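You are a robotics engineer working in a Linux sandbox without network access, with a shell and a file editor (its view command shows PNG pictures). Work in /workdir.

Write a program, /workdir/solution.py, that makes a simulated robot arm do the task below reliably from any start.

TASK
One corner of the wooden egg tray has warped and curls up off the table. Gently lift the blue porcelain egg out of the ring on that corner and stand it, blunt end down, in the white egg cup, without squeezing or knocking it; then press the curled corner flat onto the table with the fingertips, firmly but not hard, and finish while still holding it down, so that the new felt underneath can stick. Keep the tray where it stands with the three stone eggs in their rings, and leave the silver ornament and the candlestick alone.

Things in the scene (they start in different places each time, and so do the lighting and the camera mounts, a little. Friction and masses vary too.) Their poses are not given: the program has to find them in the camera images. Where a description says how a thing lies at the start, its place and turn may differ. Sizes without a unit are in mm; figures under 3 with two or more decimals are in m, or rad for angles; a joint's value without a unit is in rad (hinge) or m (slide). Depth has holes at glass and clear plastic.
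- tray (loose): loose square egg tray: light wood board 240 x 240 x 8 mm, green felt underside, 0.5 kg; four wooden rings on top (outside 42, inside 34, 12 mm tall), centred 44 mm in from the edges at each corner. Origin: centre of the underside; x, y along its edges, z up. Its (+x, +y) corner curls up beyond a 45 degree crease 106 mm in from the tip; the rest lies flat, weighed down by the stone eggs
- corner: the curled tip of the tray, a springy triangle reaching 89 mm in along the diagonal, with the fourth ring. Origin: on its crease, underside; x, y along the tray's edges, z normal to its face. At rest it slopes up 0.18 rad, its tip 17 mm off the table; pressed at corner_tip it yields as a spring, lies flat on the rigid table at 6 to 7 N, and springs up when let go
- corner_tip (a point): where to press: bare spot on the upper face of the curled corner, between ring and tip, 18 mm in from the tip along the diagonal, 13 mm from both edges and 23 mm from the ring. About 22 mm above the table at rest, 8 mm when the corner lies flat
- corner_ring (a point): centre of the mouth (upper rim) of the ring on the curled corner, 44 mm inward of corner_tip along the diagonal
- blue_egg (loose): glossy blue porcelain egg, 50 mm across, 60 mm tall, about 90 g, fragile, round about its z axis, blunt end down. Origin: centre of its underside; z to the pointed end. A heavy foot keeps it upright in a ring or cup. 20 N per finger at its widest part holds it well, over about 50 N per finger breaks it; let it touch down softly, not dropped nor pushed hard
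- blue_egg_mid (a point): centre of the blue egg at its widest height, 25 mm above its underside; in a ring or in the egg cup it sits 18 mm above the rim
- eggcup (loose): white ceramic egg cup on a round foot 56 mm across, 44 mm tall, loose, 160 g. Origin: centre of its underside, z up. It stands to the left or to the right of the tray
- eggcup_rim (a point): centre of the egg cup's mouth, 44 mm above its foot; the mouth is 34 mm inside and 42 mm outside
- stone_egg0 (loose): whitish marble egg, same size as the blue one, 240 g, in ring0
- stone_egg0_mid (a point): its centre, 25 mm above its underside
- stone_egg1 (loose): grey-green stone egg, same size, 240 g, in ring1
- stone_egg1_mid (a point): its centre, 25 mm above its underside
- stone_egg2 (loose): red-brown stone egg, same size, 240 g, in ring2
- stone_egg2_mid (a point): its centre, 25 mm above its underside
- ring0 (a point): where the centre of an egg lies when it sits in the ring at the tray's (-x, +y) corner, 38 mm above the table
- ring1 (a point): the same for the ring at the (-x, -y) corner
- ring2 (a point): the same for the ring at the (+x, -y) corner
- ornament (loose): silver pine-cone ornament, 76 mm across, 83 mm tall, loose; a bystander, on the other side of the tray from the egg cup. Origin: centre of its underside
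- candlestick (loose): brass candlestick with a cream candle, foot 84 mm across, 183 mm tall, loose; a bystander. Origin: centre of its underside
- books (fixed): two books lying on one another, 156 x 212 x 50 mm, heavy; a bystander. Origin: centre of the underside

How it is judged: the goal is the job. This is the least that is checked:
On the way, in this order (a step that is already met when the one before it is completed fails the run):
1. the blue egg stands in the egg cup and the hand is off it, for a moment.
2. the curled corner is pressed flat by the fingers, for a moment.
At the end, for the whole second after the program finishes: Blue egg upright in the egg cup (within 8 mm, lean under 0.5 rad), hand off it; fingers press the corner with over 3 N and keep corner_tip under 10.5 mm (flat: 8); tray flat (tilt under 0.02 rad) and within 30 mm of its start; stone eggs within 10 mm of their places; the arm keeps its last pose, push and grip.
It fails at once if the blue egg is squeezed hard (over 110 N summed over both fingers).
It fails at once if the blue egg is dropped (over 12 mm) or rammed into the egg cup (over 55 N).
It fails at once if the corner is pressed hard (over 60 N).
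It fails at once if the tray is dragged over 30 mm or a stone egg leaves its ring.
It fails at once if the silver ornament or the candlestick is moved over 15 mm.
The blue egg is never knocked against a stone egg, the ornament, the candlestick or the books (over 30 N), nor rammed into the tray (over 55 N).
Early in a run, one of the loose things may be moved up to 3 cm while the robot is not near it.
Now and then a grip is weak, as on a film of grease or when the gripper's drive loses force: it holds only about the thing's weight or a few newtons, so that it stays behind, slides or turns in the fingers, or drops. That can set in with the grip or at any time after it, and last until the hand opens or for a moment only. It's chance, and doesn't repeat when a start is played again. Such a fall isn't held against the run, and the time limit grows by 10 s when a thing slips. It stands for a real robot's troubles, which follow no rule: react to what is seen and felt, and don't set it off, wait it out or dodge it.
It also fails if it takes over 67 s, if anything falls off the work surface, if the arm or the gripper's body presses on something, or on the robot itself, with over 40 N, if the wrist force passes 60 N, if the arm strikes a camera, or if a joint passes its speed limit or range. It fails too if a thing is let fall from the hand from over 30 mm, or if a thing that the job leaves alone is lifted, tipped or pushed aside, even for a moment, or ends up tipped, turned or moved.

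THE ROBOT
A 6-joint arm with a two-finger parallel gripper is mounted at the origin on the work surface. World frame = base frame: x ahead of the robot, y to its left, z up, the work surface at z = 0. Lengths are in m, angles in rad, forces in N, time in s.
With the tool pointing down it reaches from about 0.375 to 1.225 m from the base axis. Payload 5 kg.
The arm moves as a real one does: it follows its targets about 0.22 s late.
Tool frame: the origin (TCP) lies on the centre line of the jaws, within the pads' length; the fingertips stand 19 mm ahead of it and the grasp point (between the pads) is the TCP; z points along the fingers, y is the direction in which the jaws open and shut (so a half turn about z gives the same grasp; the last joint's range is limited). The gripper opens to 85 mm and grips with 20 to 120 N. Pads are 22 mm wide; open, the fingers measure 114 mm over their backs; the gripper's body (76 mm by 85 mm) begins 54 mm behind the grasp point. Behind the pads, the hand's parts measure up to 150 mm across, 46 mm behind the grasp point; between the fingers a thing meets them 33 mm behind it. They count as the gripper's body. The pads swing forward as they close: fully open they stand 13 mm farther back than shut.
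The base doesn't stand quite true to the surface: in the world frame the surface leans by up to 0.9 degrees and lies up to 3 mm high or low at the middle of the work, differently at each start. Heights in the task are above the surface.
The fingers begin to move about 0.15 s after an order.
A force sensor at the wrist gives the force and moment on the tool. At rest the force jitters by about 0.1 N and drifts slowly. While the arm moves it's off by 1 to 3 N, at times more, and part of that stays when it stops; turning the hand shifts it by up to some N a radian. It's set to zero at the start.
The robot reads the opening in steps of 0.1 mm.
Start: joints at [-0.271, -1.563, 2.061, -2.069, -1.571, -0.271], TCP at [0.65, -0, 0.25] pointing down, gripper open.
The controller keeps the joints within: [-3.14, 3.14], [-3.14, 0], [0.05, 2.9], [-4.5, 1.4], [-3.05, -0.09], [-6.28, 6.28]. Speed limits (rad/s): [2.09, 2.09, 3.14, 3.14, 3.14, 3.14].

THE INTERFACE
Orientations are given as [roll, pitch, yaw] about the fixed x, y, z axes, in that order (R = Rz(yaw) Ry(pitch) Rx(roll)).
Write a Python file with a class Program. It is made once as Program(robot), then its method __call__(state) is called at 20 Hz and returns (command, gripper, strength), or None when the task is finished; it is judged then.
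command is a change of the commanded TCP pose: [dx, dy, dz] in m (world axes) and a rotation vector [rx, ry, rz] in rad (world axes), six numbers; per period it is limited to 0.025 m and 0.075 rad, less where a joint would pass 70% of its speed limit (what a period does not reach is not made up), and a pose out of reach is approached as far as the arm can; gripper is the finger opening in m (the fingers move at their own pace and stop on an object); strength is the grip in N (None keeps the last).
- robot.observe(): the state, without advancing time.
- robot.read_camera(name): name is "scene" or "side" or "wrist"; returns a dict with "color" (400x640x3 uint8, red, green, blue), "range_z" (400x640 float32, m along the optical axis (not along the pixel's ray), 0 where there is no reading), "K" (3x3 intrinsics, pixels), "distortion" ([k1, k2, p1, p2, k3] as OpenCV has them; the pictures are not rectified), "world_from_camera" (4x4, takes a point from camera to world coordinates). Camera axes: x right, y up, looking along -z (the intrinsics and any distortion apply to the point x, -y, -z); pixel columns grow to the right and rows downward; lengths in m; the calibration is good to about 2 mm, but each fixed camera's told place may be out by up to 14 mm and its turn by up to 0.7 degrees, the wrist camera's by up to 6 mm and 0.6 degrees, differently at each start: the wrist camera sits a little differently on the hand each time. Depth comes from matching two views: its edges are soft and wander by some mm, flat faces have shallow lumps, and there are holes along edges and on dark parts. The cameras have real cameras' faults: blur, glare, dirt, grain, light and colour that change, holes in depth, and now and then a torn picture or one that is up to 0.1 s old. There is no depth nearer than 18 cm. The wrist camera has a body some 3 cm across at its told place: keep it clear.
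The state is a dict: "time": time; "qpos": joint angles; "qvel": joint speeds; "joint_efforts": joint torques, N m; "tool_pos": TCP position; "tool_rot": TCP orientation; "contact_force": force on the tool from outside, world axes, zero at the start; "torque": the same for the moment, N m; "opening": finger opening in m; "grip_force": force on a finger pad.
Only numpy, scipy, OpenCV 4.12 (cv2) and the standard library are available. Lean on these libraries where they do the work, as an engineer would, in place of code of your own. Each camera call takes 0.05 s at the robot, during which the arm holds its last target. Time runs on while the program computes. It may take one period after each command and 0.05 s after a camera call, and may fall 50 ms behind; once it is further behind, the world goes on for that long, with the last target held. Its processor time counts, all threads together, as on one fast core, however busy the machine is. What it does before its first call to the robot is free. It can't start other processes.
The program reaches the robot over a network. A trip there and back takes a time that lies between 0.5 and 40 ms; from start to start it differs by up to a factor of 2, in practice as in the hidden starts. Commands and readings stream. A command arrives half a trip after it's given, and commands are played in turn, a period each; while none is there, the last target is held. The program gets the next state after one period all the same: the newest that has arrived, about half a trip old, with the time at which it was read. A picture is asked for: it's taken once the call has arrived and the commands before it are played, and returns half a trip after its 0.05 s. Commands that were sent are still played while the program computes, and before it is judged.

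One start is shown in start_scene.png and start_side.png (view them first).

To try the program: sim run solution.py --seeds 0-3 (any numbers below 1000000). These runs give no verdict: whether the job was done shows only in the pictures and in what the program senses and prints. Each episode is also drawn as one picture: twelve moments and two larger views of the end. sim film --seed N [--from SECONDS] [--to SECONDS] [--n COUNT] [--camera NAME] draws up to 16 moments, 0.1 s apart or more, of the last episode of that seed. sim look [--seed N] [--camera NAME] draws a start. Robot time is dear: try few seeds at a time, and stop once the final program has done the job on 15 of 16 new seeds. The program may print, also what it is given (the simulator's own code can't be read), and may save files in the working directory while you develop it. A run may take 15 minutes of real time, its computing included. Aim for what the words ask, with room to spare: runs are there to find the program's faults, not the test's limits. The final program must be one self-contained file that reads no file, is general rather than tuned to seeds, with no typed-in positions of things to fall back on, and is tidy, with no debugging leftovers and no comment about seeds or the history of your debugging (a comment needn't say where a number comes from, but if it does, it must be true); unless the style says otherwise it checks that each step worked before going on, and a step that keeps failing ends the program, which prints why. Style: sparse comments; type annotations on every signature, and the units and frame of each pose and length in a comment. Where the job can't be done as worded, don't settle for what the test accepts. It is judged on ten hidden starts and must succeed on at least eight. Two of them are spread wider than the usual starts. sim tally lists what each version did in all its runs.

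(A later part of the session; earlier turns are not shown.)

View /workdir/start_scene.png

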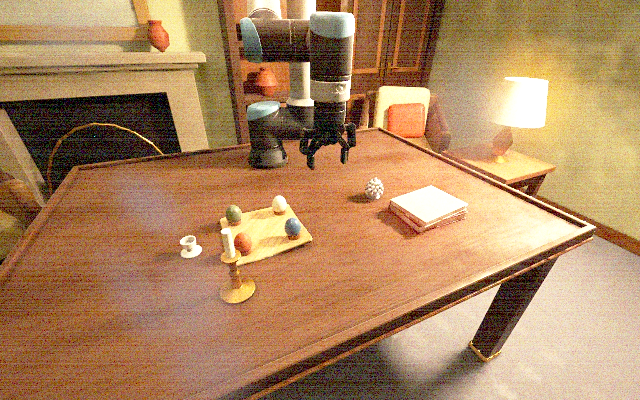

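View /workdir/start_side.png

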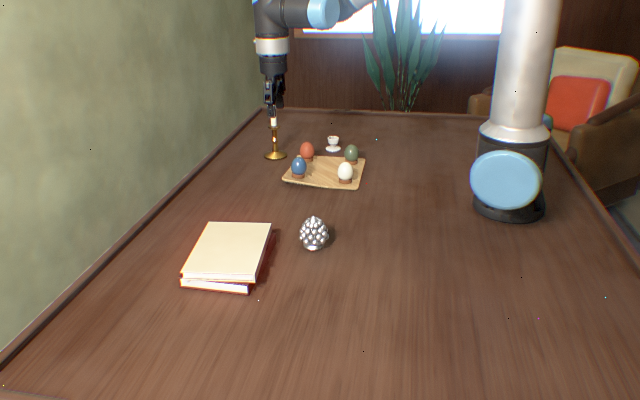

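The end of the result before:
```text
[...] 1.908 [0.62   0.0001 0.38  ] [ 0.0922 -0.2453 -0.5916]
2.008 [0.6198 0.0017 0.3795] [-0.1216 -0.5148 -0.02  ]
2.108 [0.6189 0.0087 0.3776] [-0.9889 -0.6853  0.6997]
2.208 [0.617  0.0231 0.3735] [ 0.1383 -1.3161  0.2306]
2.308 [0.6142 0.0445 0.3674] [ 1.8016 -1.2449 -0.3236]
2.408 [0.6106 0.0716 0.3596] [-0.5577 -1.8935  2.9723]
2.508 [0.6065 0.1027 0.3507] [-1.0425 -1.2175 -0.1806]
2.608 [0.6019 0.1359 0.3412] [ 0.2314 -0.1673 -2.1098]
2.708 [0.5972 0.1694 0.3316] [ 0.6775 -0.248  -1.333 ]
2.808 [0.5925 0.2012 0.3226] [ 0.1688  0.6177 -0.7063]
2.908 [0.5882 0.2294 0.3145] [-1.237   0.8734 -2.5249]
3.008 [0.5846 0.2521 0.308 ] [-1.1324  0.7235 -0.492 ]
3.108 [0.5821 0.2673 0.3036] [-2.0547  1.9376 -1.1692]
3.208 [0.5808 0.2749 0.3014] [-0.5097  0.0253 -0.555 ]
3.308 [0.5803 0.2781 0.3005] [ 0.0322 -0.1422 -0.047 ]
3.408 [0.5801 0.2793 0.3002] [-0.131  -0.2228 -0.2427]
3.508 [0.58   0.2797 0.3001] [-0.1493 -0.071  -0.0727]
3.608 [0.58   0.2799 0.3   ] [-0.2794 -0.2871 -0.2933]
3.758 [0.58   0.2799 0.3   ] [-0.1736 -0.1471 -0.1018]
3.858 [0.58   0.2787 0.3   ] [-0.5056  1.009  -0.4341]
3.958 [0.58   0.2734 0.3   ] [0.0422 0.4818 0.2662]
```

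```bash
cd /workdir; cat > solution.py <<'E'
"""Move the blue egg from the warped tray to the egg cup, then hold the curled corner flat.

Lengths are in m, angles in rad, forces in N, times in s. Points and poses are in the world
frame unless a comment says otherwise. A "height" is measured from the table as it is seen.
"""
from __future__ import annotations

from dataclasses import dataclass
from itertools import combinations
from typing import Any, Generator, Optional

import cv2
import numpy as np
from scipy import ndimage
from scipy.optimize import least_squares
from scipy.spatial.transform import Rotation

Array = np.ndarray
Command = tuple[Array, float, float]
Steps = Generator[Command, None, Any]

PERIOD = 0.05
UP = np.array([0.0, 0.0, 1.0])

# Things, m.
EGG_RADIUS = 0.025
EGG_POINT = 0.035  # from the egg's centre to its pointed end
EGG_ABOVE_RIM = 0.018  # centre of a seated egg above the rim
CUP_HEIGHT = 0.044
CUP_RIM_RADIUS = 0.019
RING_REACH = 0.076 * np.sqrt(2)  # tray centre to a ring
SPOT_REACH = RING_REACH + 0.043  # tray centre to the spot to press
BOARD_HEIGHT = 0.008

# Hand, m.
OPEN = 0.085
SQUEEZE = 0.030  # opening ordered while the egg is held
FINGERTIP = 0.019  # ahead of the TCP
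GRASP_RISE = 0.008  # TCP above the egg's centre, so that its point clears the palm
MIN_REACH = 0.39  # from the base axis
# Boxes open upward, about the TCP of a hand pointing down, tool x and y, m:
# centre x, half length x, half length y, underside above the TCP.
HAND_BOXES = np.array([[0.0, 0.014, 0.057, -0.019], [0.0, 0.022, 0.075, 0.020],
                       [0.0, 0.045, 0.045, 0.054], [0.055, 0.035, 0.030, 0.100]])
EGG_BOX = np.array([[0.0, 0.025, 0.025, -0.035]])
CLEARANCE = 0.035

# Forces, N.
GRIP = 22.0
TOUCH = 2.0
PRESS = 15.0
COLLISION = 12.0

# TCP positions from which the wrist camera covers the workspace, m.
SURVEY = [(0.76, 0.0, 0.52), (0.52, 0.0, 0.52)]
WIDE_SURVEY = [(0.50, 0.42, 0.52), (0.74, 0.42, 0.52), (0.74, -0.42, 0.52), (0.50, -0.42, 0.52)]
CELL = 0.003  # of a height map, m


class StepFailed(Exception):
    """A step did not work; it may be tried again."""


class EggLost(StepFailed):
    """The egg is no longer between the fingers."""


@dataclass
class Egg:
    centre: Array  # world, m
    axis: Array  # world, unit vector toward the pointed end
    blueness: float


@dataclass
class View:
    camera: Array  # world from camera, 4x4, m
    points: Array  # world, m
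    colours: Array
    smooth: Array  # true for points away from depth edges


def pointing_down(yaw: float) -> Rotation:
    return Rotation.from_euler("xyz", [np.pi, 0.0, yaw])


def transform(pose: Array, points: Array) -> Array:
    return points @ pose[:3, :3].T + pose[:3, 3]


def pose_matrix(rotation: Rotation, position: Array) -> Array:
    pose = np.eye(4)
    pose[:3, :3], pose[:3, 3] = rotation.as_matrix(), position
    return pose


def flat_distance(points: Array, centre: Array) -> Array:
    return np.linalg.norm(points[..., :2] - centre[:2], axis=-1)


def heights(points: Array, table: Array) -> Array:
    """Heights (m) of world points over the table z = a x + b y + c, given as [a, b, c]."""
    return points[..., 2] - points[..., :2] @ table[:2] - table[2]


def thin(points: Array, count: int) -> Array:
    return points[::max(1, len(points) // count)]


def fit_table(points: Array) -> Array:
    points = thin(points[np.abs(points[:, 2]) < 0.03], 6000)
    if len(points) < 500:
        raise StepFailed("the table is not in view")
    design = np.c_[points[:, :2], np.ones(len(points))]
    table = np.array([0.0, 0.0, np.percentile(points[:, 2], 40)])
    for band in (0.012, 0.008, 0.005, 0.004, 0.003, 0.003, 0.002, 0.002):  # m
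        near = np.abs(heights(points, table)) < band
        table = np.linalg.lstsq(design[near], points[near, 2], rcond=None)[0]
    return table


def height_map(points: Array, table: Array) -> tuple[Array, Array]:
    """Top-down map of the things on the table (m), and the world xy (m) of its first cell."""
    height = heights(points, table)
    raised = (height > 0.015) & (height < 0.22)
    if not raised.any():
        return np.zeros((1, 1), np.float32), np.zeros(2)
    origin = points[raised, :2].min(axis=0) - 0.05
    cells = np.rint((points[raised, :2] - origin) / CELL).astype(int)
    grid = np.zeros(cells.max(axis=0) + 18, np.float32)
    np.maximum.at(grid, tuple(cells.T), height[raised].astype(np.float32))
    return cv2.morphologyEx(grid, cv2.MORPH_CLOSE, np.ones((3, 3), np.uint8)), origin


def disc(diameter: float) -> Array:
    cells = int(diameter / CELL) | 1
    return cv2.getStructuringElement(cv2.MORPH_ELLIPSE, (cells, cells))


def egg_distance(points: Array, centre: Array, axis: Array) -> Array:
    """Approximate signed distance (m) to a half sphere topped by a half ellipsoid."""
    offset = points - centre
    along = offset @ axis
    across2 = np.maximum((offset ** 2).sum(axis=1) - along ** 2, 0.0)
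    length = np.where(along > 0, EGG_POINT, EGG_RADIUS)
    level = np.sqrt(across2 / EGG_RADIUS ** 2 + along ** 2 / length ** 2)
    slope = np.sqrt(across2 / EGG_RADIUS ** 4 + along ** 2 / length ** 4)
    return level * (level - 1) / np.maximum(slope, 1e-9)


def fit_egg(view: View, top: Array) -> Optional[Egg]:
    """The egg whose highest point is near top (world, m), if the surface there is one."""
    band = np.flatnonzero(view.smooth & (np.abs(view.points[:, 2] - top[2] + 0.010) < 0.018))
    near = band[flat_distance(view.points[band], top) < 0.027]
    if len(near) < 80:
        return None
    points = thin(view.points[near], 600)
    fit = least_squares(lambda c: egg_distance(points, c, UP), top - EGG_POINT * UP,
                        loss="soft_l1", f_scale=0.001, max_nfev=20)
    spread = np.sqrt(np.linalg.eigvalsh(np.cov(points[:, :2].T))[0])
    if np.percentile(np.abs(fit.fun), 80) > 0.0015 or spread < 0.0065:
        return None
    red, _, blue = np.median(view.colours[near], axis=0)
    return Egg(fit.x, UP, float((blue - red) / (blue + red + 1)))


def find_eggs(view: View, table: Array) -> list[Egg]:
    grid, origin = height_map(view.points[view.smooth], table)
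    grid = cv2.GaussianBlur(grid, (0, 0), 1.5)
    narrow = cv2.morphologyEx(grid, cv2.MORPH_TOPHAT, disc(0.066))
    peaks = (grid == cv2.dilate(grid, disc(0.05))) & (narrow > 0.03) & (grid > 0.043) & (grid < 0.09)
    eggs: list[Egg] = []
    for cell in np.argwhere(peaks):
        xy = origin + CELL * cell
        egg = fit_egg(view, np.r_[xy, grid[tuple(cell)] + xy @ table[:2] + table[2]])
        if egg and all(flat_distance(egg.centre, other.centre) > 0.03 for other in eggs):
            eggs.append(egg)
    return eggs


def find_cups(view: View, table: Array) -> list[tuple[float, Array]]:
    """Cup-sized things, each as (brightness, centre of its mouth in world, m)."""
    grid, origin = height_map(view.points, table)
    labels, _ = ndimage.label(cv2.morphologyEx((grid > 0.022).astype(np.uint8), cv2.MORPH_OPEN, disc(0.015)))
    cups = []
    for label, box in enumerate(ndimage.find_objects(labels), 1):
        size = CELL * np.array([side.stop - side.start for side in box])
        top = np.percentile(grid[box][labels[box] == label], 90)
        if size.min() < 0.030 or size.max() > 0.066 or abs(top - CUP_HEIGHT) > 0.008:
            continue
        xy = origin + CELL * np.array([(side.start + side.stop - 1) / 2 for side in box])
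        colours = view.colours[flat_distance(view.points, xy) < CUP_RIM_RADIUS]
        cups.append((float(np.median(colours.min(axis=1))), np.r_[xy, CUP_HEIGHT + xy @ table[:2] + table[2]]))
    return cups


def fit_rim(view: View, guess: Array) -> Optional[Array]:
    """Centre of the cup's mouth (world, m) from a close view."""
    rim = view.points[np.abs(view.points[:, 2] - guess[2]) < 0.005]
    rim = rim[flat_distance(rim, guess) < 0.028]
    if len(rim) < 100:
        return None
    fit = least_squares(lambda c: flat_distance(rim, c) - CUP_RIM_RADIUS, guess[:2], loss="soft_l1", f_scale=0.002)
    offset = rim[:, :2] - fit.x
    sectors = np.histogram(np.arctan2(offset[:, 1], offset[:, 0]), 12, (-np.pi, np.pi))[0]
    if np.count_nonzero(sectors > 3) < 9 or np.median(np.abs(fit.fun)) > 0.003:
        return None
    return np.r_[fit.x, guess[2]]


def tray_eggs(eggs: list[Egg]) -> Optional[list[Egg]]:
    """The four eggs that stand on the tray's square of rings."""
    square = RING_REACH * np.array([np.sqrt(2)] * 4 + [2.0] * 2)  # sides and diagonals, m
    for four in combinations(eggs, 4):
        gaps = sorted(flat_distance(a.centre, b.centre) for a, b in combinations(four, 2))
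        if np.abs(gaps - square).max() < 0.015:
            return list(four)
    return None


def calibrate(cameras: list[Array], tables: list[Array], sightings: list[list[Egg]],
              marks: Array) -> tuple[Array, Array, Array, float]:
    """Find the camera's mounting error that makes several views of eggs and table agree.

    Returns the told camera frame from the true one (4x4, m), the table, the eggs' centres
    (world, m) and the mismatch that is left (m).
    """
    patches, seen = [], []
    for camera, table, eggs in zip(cameras, tables, sightings):
        to_camera = np.linalg.inv(camera)
        xy = marks[:, :2].mean(axis=0) + 0.15 * np.array([[1, 1], [1, -1], [-1, 1], [-1, -1]])
        patches.append(transform(to_camera, np.c_[xy, xy @ table[:2] + table[2]]))
        pairs = [(int(np.argmin(flat_distance(marks, egg.centre))), egg.centre) for egg in eggs]
        seen.append([(i, transform(to_camera, c)) for i, c in pairs if flat_distance(marks[i], c) < 0.05])

    def unpack(x: Array) -> tuple[Array, Array, Array]:
        return pose_matrix(Rotation.from_rotvec(x[:3]), x[3:6]), x[6:9], x[9:].reshape(-1, 3)

    def mismatch(x: Array) -> tuple[Array, Array]:
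        mount, table, centres = unpack(x)
        poses = [camera @ mount for camera in cameras]
        return (np.array([transform(pose, c) - centres[i] for pose, pairs in zip(poses, seen) for i, c in pairs]),
                np.concatenate([heights(transform(pose, patch), table) for pose, patch in zip(poses, patches)]))

    def weighted(x: Array) -> Array:
        eggs, table = mismatch(x)
        return np.r_[eggs.ravel() / 0.0005, table / 0.0002, x[:3] / 0.007, x[3:6] / 0.004]

    best = least_squares(weighted, np.r_[np.zeros(6), tables[0], marks.ravel()], method="lm").x
    return *unpack(best), float(np.sqrt((mismatch(best)[0] ** 2).sum(axis=1).mean()))


def clearance(obstacles: Array, position: Array, yaw: float, boxes: Array) -> float:
    """Distance (m) from the obstacle points to the hand pointing down with its TCP at position."""
    local = (obstacles - position) @ Rotation.from_euler("z", yaw).as_matrix()
    dx = np.abs(local[:, :1] - boxes[:, 0]) - boxes[:, 1]
    dy = np.abs(local[:, 1:2]) - boxes[:, 2]
    dz = boxes[:, 3] - local[:, 2:]
    return float(np.sqrt(sum(np.maximum(d, 0.0) ** 2 for d in (dx, dy, dz)).min(initial=1.0)))


class Program:
    def __init__(self, robot: Any) -> None:
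        self.robot = robot
        self.state = robot.observe()
        self.position = np.array(self.state["tool_pos"])  # commanded TCP, world, m
        self.rotation = Rotation.from_euler("xyz", self.state["tool_rot"])  # commanded, world
        self.opening = OPEN  # commanded, m
        self.holding = False
        self.rays: Optional[Array] = None  # per pixel, camera frame, at 1 m depth
        self.mount = np.eye(4)  # told camera frame from the true one, m
        self.tool_from_camera = np.eye(4)  # m
        self.table = np.zeros(3)
        self.obstacles = np.empty((0, 3))  # world, m
        self.stones = np.empty((0, 3))  # centres in ring order, world, m
        self.cup: Optional[Array] = None  # centre of the mouth, world, m
        self.egg_hint = np.zeros(3)  # where the blue egg was last known to be, world, m
        self.steps = self.run()

    def __call__(self, state: dict) -> Optional[Command]:
        self.state = state
        return next(self.steps, None)

    def report(self, text: str) -> None:
        print(f"{self.state['time']:5.1f} s: {text}")

    # Motion

    @property
    def tcp(self) -> Array:
        return np.array(self.state["tool_pos"])  # measured, world, m

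    @property
    def yaw(self) -> float:
        return float(self.rotation.as_euler("xyz")[2])

    def step(self, position: Optional[Array] = None, rotation: Optional[Rotation] = None) -> Steps:
        """Command a TCP pose (world, m) for one period."""
        position = self.position if position is None else position
        rotation = self.rotation if rotation is None else rotation
        change = np.r_[position - self.position, (rotation * self.rotation.inv()).as_rotvec()]
        self.position, self.rotation = position, rotation
        yield change, self.opening, GRIP
        if self.holding:
            if self.state["opening"] < SQUEEZE + 0.008:
                self.holding = False
                raise EggLost("the egg slipped out of the fingers")
            self.egg_hint = self.tcp

    def wait(self, duration: float) -> Steps:
        for _ in range(round(duration / PERIOD)):
            yield from self.step()

    def glide(self, position: Array, rotation: Optional[Rotation] = None, speed: float = 0.45,
              guarded: bool = False) -> Steps:
        """Command a smooth straight move to a TCP pose (world, m), at most at speed (m/s)."""
        start, start_rotation = self.position, self.rotation
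        turn = ((start_rotation if rotation is None else rotation) * start_rotation.inv()).as_rotvec()
        length, angle = np.linalg.norm(position - start), np.linalg.norm(turn)
        duration = max(1.5 * length / speed, 1.5 * angle / 1.3, np.sqrt(6 * length / (3 * speed)), np.sqrt(angle))
        force = np.array(self.state["contact_force"])
        for u in np.linspace(0, 1, int(duration / PERIOD) + 2)[1:]:
            share = u * u * (3 - 2 * u)
            yield from self.step(start + share * (position - start), Rotation.from_rotvec(share * turn) * start_rotation)
            if guarded and np.linalg.norm(self.state["contact_force"] - force) > COLLISION:
                yield from self.step(self.tcp + 0.005 * UP)
                raise StepFailed("the hand met something on its way down")

    def settle(self) -> Steps:
        """Wait until the arm rests at the commanded pose, making up what it has fallen short."""
        for _ in range(3):
            yield from self.wait(0.3)
            for _ in range(20):
                if np.abs(self.state["qvel"]).max() < 0.012:
                    break
                yield from self.step()
            reached = Rotation.from_euler("xyz", self.state["tool_rot"])
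            if np.linalg.norm(self.tcp - self.position) < 0.002 and (reached * self.rotation.inv()).magnitude() < 0.01:
                return
            goal = self.position, self.rotation
            self.position, self.rotation = self.tcp, reached
            yield from self.glide(*goal, speed=0.15)
        raise StepFailed("the arm does not reach its target")

    def set_opening(self, opening: float, speed: float) -> Steps:
        """Ramp the ordered opening (m) at speed (m/s)."""
        count = int(abs(opening - self.opening) / (speed * PERIOD)) + 2
        for self.opening in np.linspace(self.opening, opening, count)[1:]:
            yield from self.step()

    def resting_force(self) -> Steps:
        samples = []
        for _ in range(4):
            yield from self.step()
            samples.append(self.state["contact_force"][2])
        return float(np.mean(samples))

    def boxes(self) -> Array:
        return np.r_[HAND_BOXES, EGG_BOX] if self.holding else HAND_BOXES

    def travel(self, position: Array, yaw: float) -> Steps:
        """Take the hand, pointing down, to position (world, m), rising over what is in the way."""
        start, start_yaw, boxes = self.position, self.yaw, self.boxes()
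        turn = (yaw - start_yaw + np.pi) % (2 * np.pi) - np.pi
        if abs(start_yaw + turn) > np.pi:
            turn = yaw - start_yaw
        shares = np.linspace(0, 1, int(np.linalg.norm(position - start) / 0.02 + abs(turn) / 0.25) + 2)
        lowest = min(start[2], position[2])
        level = lowest  # world z of the crossing, m
        while level < 0.27 and any(
                clearance(self.obstacles, np.r_[(start + s * (position - start))[:2], level],
                          start_yaw + s * turn, boxes) < CLEARANCE for s in shares):
            level += 0.015
        speed = 0.25 if self.holding else 0.45
        if level > start[2]:
            yield from self.glide(np.r_[start[:2], level], speed=speed)
        above = np.r_[position[:2], max(level, position[2])]
        if abs(turn) > 3.0:
            yield from self.glide((self.position + above) / 2, pointing_down(start_yaw + turn / 2), speed)
        yield from self.glide(above, pointing_down(yaw), speed)
        if level > position[2]:
            yield from self.glide(position, speed=speed)

    def choose_yaw(self, position: Array, spare: float, yaws: Optional[Array] = None) -> float:
        """A yaw that keeps the hand at position (world, m) clear of all beyond spare (m) of it."""
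        distance = flat_distance(self.obstacles, position)
        others = self.obstacles[(distance > spare) & (distance < 0.2)]
        yaws = np.linspace(-3.0, 3.0, 31) if yaws is None else yaws
        scores = [min(clearance(others, position, yaw, HAND_BOXES), 0.05)
                  - 0.004 * abs(yaw - self.yaw) - 0.002 * abs(yaw) for yaw in yaws]
        return float(yaws[np.argmax(scores)])

    # Seeing

    def capture(self) -> View:
        picture = self.robot.read_camera("wrist")
        self.state = self.robot.observe()
        depth = picture["range_z"]
        if self.rays is None:
            pixels = np.indices(depth.shape)[::-1].reshape(2, -1).T.astype(np.float32)
            xy = cv2.undistortPoints(pixels[:, None], picture["K"], picture["distortion"])[:, 0]
            self.rays = np.c_[xy[:, 0], -xy[:, 1], -np.ones(len(xy))]
        camera = picture["world_from_camera"] @ self.mount
        tool = pose_matrix(Rotation.from_euler("xyz", self.state["tool_rot"]), self.tcp)
        self.tool_from_camera = np.linalg.inv(tool) @ camera
        relief = cv2.morphologyEx(cv2.medianBlur(depth, 3), cv2.MORPH_GRADIENT, np.ones((3, 3), np.uint8))
        valid = np.flatnonzero((depth > 0) & (depth < 1.0))
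        points = transform(camera, self.rays[valid] * depth.ravel()[valid, None])
        return View(camera, points, picture["color"].reshape(-1, 3)[valid], (relief < 0.018 * depth).ravel()[valid])

    def note_obstacles(self, view: View) -> None:
        points = view.points[view.smooth]
        height = heights(points, self.table)
        points = points[(height > 0.025) & (height < 0.2) & (flat_distance(points, np.zeros(2)) > 0.2)]
        if self.holding:
            points = points[np.linalg.norm(points - self.tcp, axis=1) > 0.06]
        voxel = 0.008  # m
        cells = np.rint(np.r_[points, self.obstacles, self.obstacles] / voxel).astype(np.int64)
        _, first, counts = np.unique(cells @ [1 << 24, 1 << 12, 1], return_index=True, return_counts=True)
        self.obstacles = voxel * cells[first[counts >= 2]]

    def look(self) -> Steps:
        yield from self.settle()
        view = self.capture()
        self.note_obstacles(view)
        return view

    def viewpoint(self, target: Array, rotation: Rotation, distance: float, ahead: float = 0.2) -> Array:
        """TCP position (world, m) that shows target at distance (m), ahead (rad) of the optical axis."""
        in_camera = distance * np.array([0.0, np.sin(ahead), -np.cos(ahead)])
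        position = target - rotation.apply(transform(self.tool_from_camera, in_camera))
        position[:2] *= max(1.0, MIN_REACH / np.linalg.norm(position[:2]))
        return position

    def look_at(self, target: Array, yaw: float, distance: float, ahead: float = 0.2) -> Steps:
        position = self.viewpoint(target, pointing_down(yaw), distance, ahead)
        while position[2] < 0.27 and clearance(self.obstacles, position, yaw, self.boxes()) < CLEARANCE:
            position = position + 0.015 * UP
        yield from self.travel(position, yaw)
        return (yield from self.look())

    def on_table(self, point: Array, height: float) -> Array:
        return np.r_[point[:2], point[:2] @ self.table[:2] + self.table[2] + height]  # world, m

    def track_stones(self, eggs: list[Egg]) -> tuple[int, list[Egg]]:
        """Move the stone eggs to where they are seen; returns how many were, and the other eggs."""
        rings, found, others = [], [], []
        for egg in eggs:
            ring = int(np.argmin(flat_distance(self.stones, egg.centre)))
            if (flat_distance(self.stones[ring], egg.centre) < 0.04
                    and abs(egg.centre[2] - self.stones[ring, 2]) < 0.005):
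                rings.append(ring)
                found.append(egg.centre)
            else:
                others.append(egg)
        if rings:
            self.stones += np.mean(found - self.stones[rings], axis=0)
            self.stones[rings] = found
        return len(set(rings)), others

    # The job

    def survey(self) -> Steps:
        """Find the tray's eggs and the cup roughly; returns the tray's centre (world, m)."""
        eggs: list[Egg] = []
        cups: list[tuple[float, Array]] = []
        for count, position in enumerate(SURVEY + WIDE_SURVEY, 1):
            yield from self.glide(np.array(position), pointing_down(0.0), speed=0.55)
            yield from self.settle()
            view = self.capture()
            self.table = fit_table(view.points)
            self.note_obstacles(view)
            seen = find_eggs(view, self.table)
            eggs = seen + [old for old in eggs if all(flat_distance(old.centre, new.centre) > 0.05 for new in seen)]
            cups += find_cups(view, self.table)
            group = [egg.centre for egg in eggs
                     if sum(flat_distance(egg.centre, other.centre) < 0.25 for other in eggs) >= 3]
            if count < len(SURVEY) or len(group) < 3:
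                continue
            centre = np.mean(max(combinations(group, 2), key=lambda pair: flat_distance(*pair)), axis=0)
            beside = [cup for cup in cups if 0.15 < flat_distance(cup[1], centre) < 0.7]
            if beside:
                self.cup = max(beside, key=lambda cup: cup[0])[1]
                self.report(f"tray near {centre[:2].round(3)}, cup near {self.cup[:2].round(3)}")
                return centre
        raise StepFailed("the tray or the egg cup is not to be seen")

    def measure_tray(self, centre: Array) -> Steps:
        """Calibrate the wrist camera on three slanted views of the tray, and tell the eggs apart."""
        cameras, tables, sightings = [], [], []
        slants = [((0.35, 0.0, 0.0), -0.8), ((0.0, 0.3, 0.0), 0.0), ((-0.35, 0.0, 0.0), 0.8)]  # world tilt, yaw
        for tilt, yaw in slants[::-1] if self.yaw > 0.1 else slants:
            rotation = Rotation.from_rotvec(tilt) * pointing_down(yaw)
            yield from self.glide(self.viewpoint(centre, rotation, 0.45), rotation)
            view = yield from self.look()
            cameras.append(view.camera @ np.linalg.inv(self.mount))
            tables.append(fit_table(view.points))
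            sightings.append(find_eggs(view, tables[-1]))
        four = next(filter(None, map(tray_eggs, sightings[::-1])), None)
        if four is None or min(map(len, sightings)) < 2:
            raise StepFailed("the four eggs are not all to be seen")
        mount, table, centres, error = calibrate(cameras, tables, sightings, np.array([egg.centre for egg in four]))
        if error > 0.0015:
            raise StepFailed(f"the views of the tray disagree by {1e3 * error:.1f} mm")
        self.mount, self.table = mount, table
        # The blue egg also stands highest, which holds when glare washes out the colours.
        blue = np.argmax(heights(centres, table) / 0.005 + np.array([egg.blueness for egg in four]) / 0.2)
        around = (centres - centres.mean(axis=0)) @ [1, 1j, 0]
        order = np.argsort(np.angle(around / around[blue]) % (2 * np.pi))
        self.egg_hint, self.stones = centres[blue], centres[[i for i in order if i != blue]]
        self.cup = self.on_table(self.cup, CUP_HEIGHT)
        self.report(f"blue egg at {self.egg_hint.round(3)}; the views agree to {1e3 * error:.1f} mm")

    def find_blue_egg(self) -> Steps:
        """Look for the blue egg ever farther from where it was last, and measure it from close by."""
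        hint = self.on_table(self.egg_hint, 0.045)
        yaw = self.choose_yaw(hint + GRASP_RISE * UP, 0.04)
        places = [(hint, 0.26), (hint, 0.55)]
        places += [(hint + shift, 0.65) for shift in np.array([[0.25, 0, 0], [-0.15, 0.3, 0], [-0.15, -0.3, 0]])]
        for target, distance in places:
            view = yield from self.look_at(target, yaw if distance < 0.6 else 0.0, distance)
            _, others = self.track_stones(find_eggs(view, self.table))
            if not others:
                continue
            egg = max(others, key=lambda other: other.blueness)
            if distance > 0.3 or flat_distance(egg.centre, target) > 0.06:
                yaw = self.choose_yaw(egg.centre + GRASP_RISE * UP, 0.04)
                view = yield from self.look_at(egg.centre, yaw, 0.26)
                egg = fit_egg(view, egg.centre + EGG_POINT * UP)
            if egg:
                self.egg_hint = egg.centre
                return egg, view
        raise StepFailed("the blue egg is not to be seen")

    def in_cup(self, egg: Egg) -> bool:
        seated = abs(heights(egg.centre, self.table) - CUP_HEIGHT - EGG_ABOVE_RIM) < 0.004
        return bool(seated and flat_distance(egg.centre, self.cup) < 0.03)

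    def pick(self, egg: Egg) -> Steps:
        grasp = egg.centre + GRASP_RISE * UP  # TCP, world, m
        self.obstacles = self.obstacles[flat_distance(self.obstacles, egg.centre) > 0.04]
        yield from self.travel(grasp + 0.075 * UP, self.choose_yaw(grasp, 0.04))
        yield from self.glide(grasp, speed=0.12, guarded=True)
        yield from self.settle()
        yield from self.set_opening(2 * EGG_RADIUS + 0.008, 0.1)
        yield from self.set_opening(2 * EGG_RADIUS - 0.006, 0.02)
        yield from self.set_opening(SQUEEZE, 0.06)
        yield from self.wait(0.3)
        if abs(self.state["opening"] - 2 * EGG_RADIUS) > 0.005:
            raise StepFailed(f"the fingers closed to {1e3 * self.state['opening']:.1f} mm, not on the egg")
        self.holding = True
        self.report(f"egg gripped at {1e3 * self.state['opening']:.1f} mm with {self.state['grip_force']:.0f} N")
        yield from self.glide(grasp + 0.015 * UP, speed=0.04)
        yield from self.glide(self.on_table(grasp, 0.145), speed=0.15)

    def find_cup(self, yaw: float) -> Steps:
        for distance in (0.23, 0.23, 0.4, 0.23):
            view = yield from self.look_at(self.cup, yaw, distance, ahead=0.3)
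            cups = [cup for _, cup in find_cups(view, self.table) if flat_distance(cup, self.cup) < 0.15]
            self.cup = min(cups, key=lambda cup: flat_distance(cup, self.cup), default=self.cup)
            rim = fit_rim(view, self.cup)
            if rim is not None:
                self.cup = rim
                return
        raise StepFailed("the mouth of the egg cup is not to be seen")

    def place(self) -> Steps:
        yaw = self.choose_yaw(self.cup + (EGG_ABOVE_RIM + GRASP_RISE) * UP, 0.04)
        yield from self.find_cup(yaw)
        seat = self.cup + (EGG_ABOVE_RIM + GRASP_RISE) * UP  # TCP, world, m
        yield from self.travel(seat + 0.06 * UP, self.choose_yaw(seat, 0.04))
        # A narrower grip means that the egg has slid down and hangs by its upper half.
        narrowing = min(self.state["opening"] / (2 * EGG_RADIUS - 0.001), 1.0)
        margin = 0.010 + EGG_POINT * np.sqrt(1 - narrowing ** 2)  # m
        yield from self.glide(seat + margin * UP, speed=0.08, guarded=True)
        yield from self.settle()
        rest = yield from self.resting_force()
        while self.state["contact_force"][2] - rest < TOUCH:
            if self.tcp[2] < seat[2] - 0.005:
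                raise StepFailed("the egg did not touch down in the cup")
            yield from self.step(self.position - 0.005 * PERIOD * UP)
        self.report(f"egg touched down {1e3 * (self.tcp[2] - seat[2]):+.1f} mm from the expected height")
        yield from self.step(np.r_[self.position[:2], self.tcp[2]])
        yield from self.wait(0.2)
        yield from self.let_go()

    def let_go(self) -> Steps:
        self.holding = False
        self.opening = min(self.state["opening"], OPEN)
        yield from self.set_opening(max(self.opening, 2 * EGG_RADIUS + 0.006), 0.03)
        yield from self.set_opening(OPEN, 0.12)
        yield from self.wait(0.3)
        yield from self.glide(self.on_table(self.position, max(0.14, self.position[2])), speed=0.2)

    def move_egg(self) -> Steps:
        for attempt in range(5):
            try:
                if not self.holding:
                    egg, _ = yield from self.find_blue_egg()
                    if self.in_cup(egg):
                        self.report(f"egg stands in the cup, {1e3 * flat_distance(egg.centre, self.cup):.1f} mm "
                                    f"from where its mouth was seen")
                        return
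                    if attempt == 4:
                        break
                    yield from self.pick(egg)
                yield from self.place()
            except StepFailed as failure:
                self.report(str(failure))
                if not self.holding:
                    yield from self.let_go()
        raise StepFailed("the blue egg could not be stood in the cup")

    def find_spot(self) -> Steps:
        """The spot to press (world, m) and the heading of the tray's diagonal toward it."""
        centre = (self.stones[0] + self.stones[2]) / 2
        view = yield from self.look_at(centre, float(np.clip(self.yaw, -1.0, 1.0)), 0.48)
        count, _ = self.track_stones(find_eggs(view, self.table))
        if count < 2:
            raise StepFailed("the stone eggs are not to be seen")
        stones = self.stones @ [1, 1j, 0]
        rings = RING_REACH * np.array([1j, -1, -1j])  # tray frame with x toward the curled tip, m
        heading = np.angle(np.vdot(rings - rings.mean(), stones - stones.mean()))
        spot = stones.mean() + np.exp(1j * heading) * (SPOT_REACH - rings.mean())
        return self.on_table(np.array([spot.real, spot.imag]), 0.022), float(heading)

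    def press_corner(self) -> Steps:
        spot, heading = yield from self.find_spot()
        flat = self.on_table(spot, BOARD_HEIGHT + FINGERTIP)  # TCP when the corner lies flat, world, m
        yaws = (heading + np.pi / 2 + np.arange(4) * np.pi / 2 + np.pi) % (2 * np.pi) - np.pi
        self.opening = 0.0
        yield from self.travel(flat + 0.11 * UP, self.choose_yaw(flat, 0.07, yaws))
        yield from self.glide(spot + (FINGERTIP + 0.008) * UP, speed=0.12, guarded=True)
        yield from self.settle()
        rest = yield from self.resting_force()
        steady = 0
        for _ in range(round(10 / PERIOD)):
            force = self.state["contact_force"][2] - rest
            gap = self.tcp[2] - flat[2]  # m
            if gap < -0.005:
                raise StepFailed("the fingers missed the corner")
            steady = steady + 1 if abs(force - PRESS) < 2.5 else 0
            if steady >= 12:
                if gap > 0.005:
                    raise StepFailed("the fingers stopped short of the flat corner")
                self.report(f"corner held with {force:.1f} N, fingertips {1e3 * (gap + BOARD_HEIGHT):.1f} mm up")
                return
            speed = 0.012 if gap > 0.007 and force < 6 else np.clip(0.0003 * (PRESS - force), -0.004, 0.004)  # m/s
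            yield from self.step(self.position - speed * PERIOD * UP)
        raise StepFailed("the force on the corner does not settle")

    def run(self) -> Steps:
        try:
            centre = yield from self.survey()
            for tries_left in (2, 1, 0):
                try:
                    yield from self.measure_tray(centre)
                    break
                except StepFailed as failure:
                    if not tries_left:
                        raise
                    self.report(str(failure))
            yield from self.move_egg()
            for tries_left in (2, 1, 0):
                try:
                    yield from self.press_corner()
                    break
                except StepFailed as failure:
                    yield from self.glide(self.position + 0.1 * UP, speed=0.15)
                    if not tries_left:
                        raise
                    self.report(str(failure))
        except StepFailed as failure:
            self.report(f"giving up: {failure}")
E
cat > devtail.py <<'E'


import pickle as _pk, time as _t, os as _os
_Base = Program
class _Rob:
    def __init__(s, r): s.r=r; s.shots=[]
    def observe(s): return s.r.observe()
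    def read_camera(s,n):
        c=s.r.read_camera(n); s.shots.append((n,c,s.r.observe())); return c
class Program(_Base):
    def __init__(s, robot):
        super().__init__(_Rob(robot)); s.log=[]; s.msgs=[]
    def report(s,t): s.msgs.append((s.state['time'],t)); super().report(t)
    def __call__(s, st):
        try: o=super().__call__(st)
        except Exception:
            import traceback; traceback.print_exc(); print(traceback.format_exc()); o=None
        s.log.append(dict(st,cmd=s.position.copy(),op=s.opening))
        if o is None or st['time']>66:
            name=f'data/r{_t.time():.2f}_{_os.getpid()}.pkl'; print(name, 'mount',(s.mount[:3,3]*1e3).round(1),np.degrees(Rotation.from_matrix(s.mount[:3,:3]).as_rotvec()).round(2),'table',(s.table*1e3).round(1))
            _pk.dump((s.robot.shots,s.log,s.msgs,s.mount,s.table,s.obstacles),open(name,'wb')); return None
        return o
E
cat > off.py <<'E'
import solution as S, pickle, glob, numpy as np, time
np.set_printoptions(precision=3,suppress=True,linewidth=170)
class R:
    def observe(s): return s.st
    def read_camera(s,n): return s.c
def views(shots,mount=None):
    r=R(); r.st=shots[0][2]; p=S.Program(r)
    if mount is not None: p.mount=mount
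    for n,c,st in shots:
        if n!='wrist': continue
        r.c=c; r.st=st; yield p,p.capture()
if __name__=='__main__':
  for f in sorted(glob.glob('data/p*')):
    shots,log=pickle.load(open(f,'rb')); print(f)
    for p,v in views(shots):
        t=time.time(); tb=S.fit_table(v.points); e=S.find_eggs(v,tb); c=S.find_cups(v,tb); p.note_obstacles(v)
        print(p.tcp,'%.3f'%(time.time()-t),[(x.centre,round(x.blueness,2)) for x in e],c,len(p.obstacles))
E
python3 off.py | sed 's/array//g'
```

```text
data/p1799220786.305_1318.pkl
[ 0.65 -0.    0.25] 0.076 [(([ 0.587, -0.051,  0.038]), -0.43), (([0.624, 0.092, 0.046]), 0.16)] [(158.0, ([ 0.515, -0.254,  0.042]))] 290
[ 0.62 -0.    0.38] 0.084 [(([0.483, 0.138, 0.038]), -0.03), (([ 0.588, -0.051,  0.038]), -0.43), (([0.623, 0.091, 0.045]), 0.18)] [(163.0, ([ 0.51 , -0.253,  0.042]))] 735
[0.58 0.28 0.3 ] 0.102 [(([ 0.44 , -0.009,  0.035]), -0.12), (([0.482, 0.137, 0.037]), -0.06), (([0.622, 0.092, 0.044]), 0.24)] [] 1529
[ 0.58 -0.28  0.3 ] 0.057 [(([ 0.589, -0.051,  0.039]), -0.35)] [(136.0, ([ 0.535, -0.257,  0.043]))] 1584
[ 0.6  -0.    0.22] 0.065 [(([ 0.588, -0.052,  0.038]), -0.43), (([0.624, 0.092, 0.045]), 0.15)] [(163.0, ([ 0.534, -0.262,  0.042]))] 1608
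[ 0.6  -0.    0.22] 0.077 [(([ 0.441, -0.01 ,  0.037]), -0.09), (([ 0.587, -0.052,  0.038]), -0.43), (([0.623, 0.091, 0.045]), 0.2)] [] 1640
data/p1799220787.409_1315.pkl
[ 0.65 -0.    0.25] 0.083 [(([0.59 , 0.075, 0.041]), 0.15), (([ 0.67 , -0.05 ,  0.035]), -0.38)] [] 392
[ 0.62 -0.    0.38] 0.082 [(([0.461, 0.003, 0.034]), -0.08), (([ 0.539, -0.129,  0.033]), -0.11), (([0.59 , 0.074, 0.04 ]), 0.19), (([ 0.67 , -0.051,  0.034]), -0.39)] [(169.0, ([ 0.348, -0.43 ,  0.038]))] 950
[0.58 0.28 0.3 ] 0.075 [(([0.458, 0.002, 0.036]), -0.06), (([0.588, 0.073, 0.042]), 0.18)] [] 1740
[ 0.58 -0.28  0.3 ] 0.052 [(([0.463, 0.004, 0.033]), -0.0), (([ 0.542, -0.128,  0.032]), 0.09), (([ 0.673, -0.05 ,  0.033]), -0.07)] [] 1844
[ 0.6  -0.    0.22] 0.069 [(([ 0.539, -0.128,  0.034]), 0.0), (([0.591, 0.075, 0.041]), 0.16), (([ 0.67 , -0.051,  0.035]), -0.3)] [] 1876
[ 0.6  -0.    0.22] 0.059 [(([ 0.467, -0.   ,  0.034]), -0.05), (([ 0.544, -0.131,  0.033]), -0.08), (([0.597, 0.071, 0.041]), 0.16), (([ 0.676, -0.054,  0.035]), -0.36)] [] 1940
data/p1799220787.509_1311.pkl
[ 0.65 -0.    0.25] 0.050 [(([ 0.618, -0.131,  0.046]), 0.1), (([0.617, 0.017, 0.042]), 0.0)] [] 218
[ 0.62 -0.    0.38] 0.085 [(([0.466, 0.011, 0.042]), -0.07), (([0.617, 0.017, 0.042]), 0.0), (([ 0.619, -0.13 ,  0.046]), 0.05)] [(248.0, ([0.459, 0.41 , 0.056]))] 649
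[0.58 0.28 0.3 ] 0.083 [(([0.465, 0.011, 0.04 ]), -0.09), (([0.616, 0.017, 0.04 ]), 0.0)] [(211.0, ([0.457, 0.39 , 0.053]))] 1605
[ 0.58 -0.28  0.3 ] 0.063 [(([0.466, 0.01 , 0.045]), 0.0), (([ 0.619, -0.131,  0.048]), 0.12), (([0.617, 0.017, 0.045]), 0.0)] [] 1817
[ 0.6  -0.    0.22] 0.050 [(([ 0.619, -0.131,  0.045]), 0.13), (([0.617, 0.016, 0.042]), -0.0)] [] 1820
[ 0.6  -0.    0.22] 0.059 [(([0.469, 0.007, 0.043]), -0.07), (([0.621, 0.013, 0.042]), 0.0)] [] 1853
data/p1799220787.875_1316.pkl
[ 0.65 -0.    0.25] 0.075 [(([0.588, 0.045, 0.038]), -0.1), (([0.635, 0.189, 0.037]), -0.36)] [] 280
[0.62 0.   0.38] 0.111 [(([0.443, 0.092, 0.04 ]), -0.05), (([0.493, 0.23 , 0.045]), 0.17), (([0.588, 0.045, 0.037]), -0.13), (([0.636, 0.189, 0.037]), -0.37)] [] 818
[0.58 0.28 0.3 ] 0.110 [(([0.443, 0.091, 0.039]), -0.07), (([0.493, 0.23 , 0.044]), 0.17), (([0.587, 0.044, 0.037]), -0.11), (([0.634, 0.189, 0.036]), -0.46)] [(129.0, ([0.396, 0.387, 0.047]))] 1434
[ 0.58 -0.28  0.3 ] 0.076 [] [] 1524
[ 0.6  -0.    0.22] 0.090 [(([0.588, 0.045, 0.038]), -0.09), (([0.635, 0.19 , 0.037]), -0.37)] [] 1550
[0.6  0.   0.22] 0.066 [(([0.442, 0.084, 0.039]), -0.05), (([0.587, 0.037, 0.038]), -0.15)] [] 1587
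```

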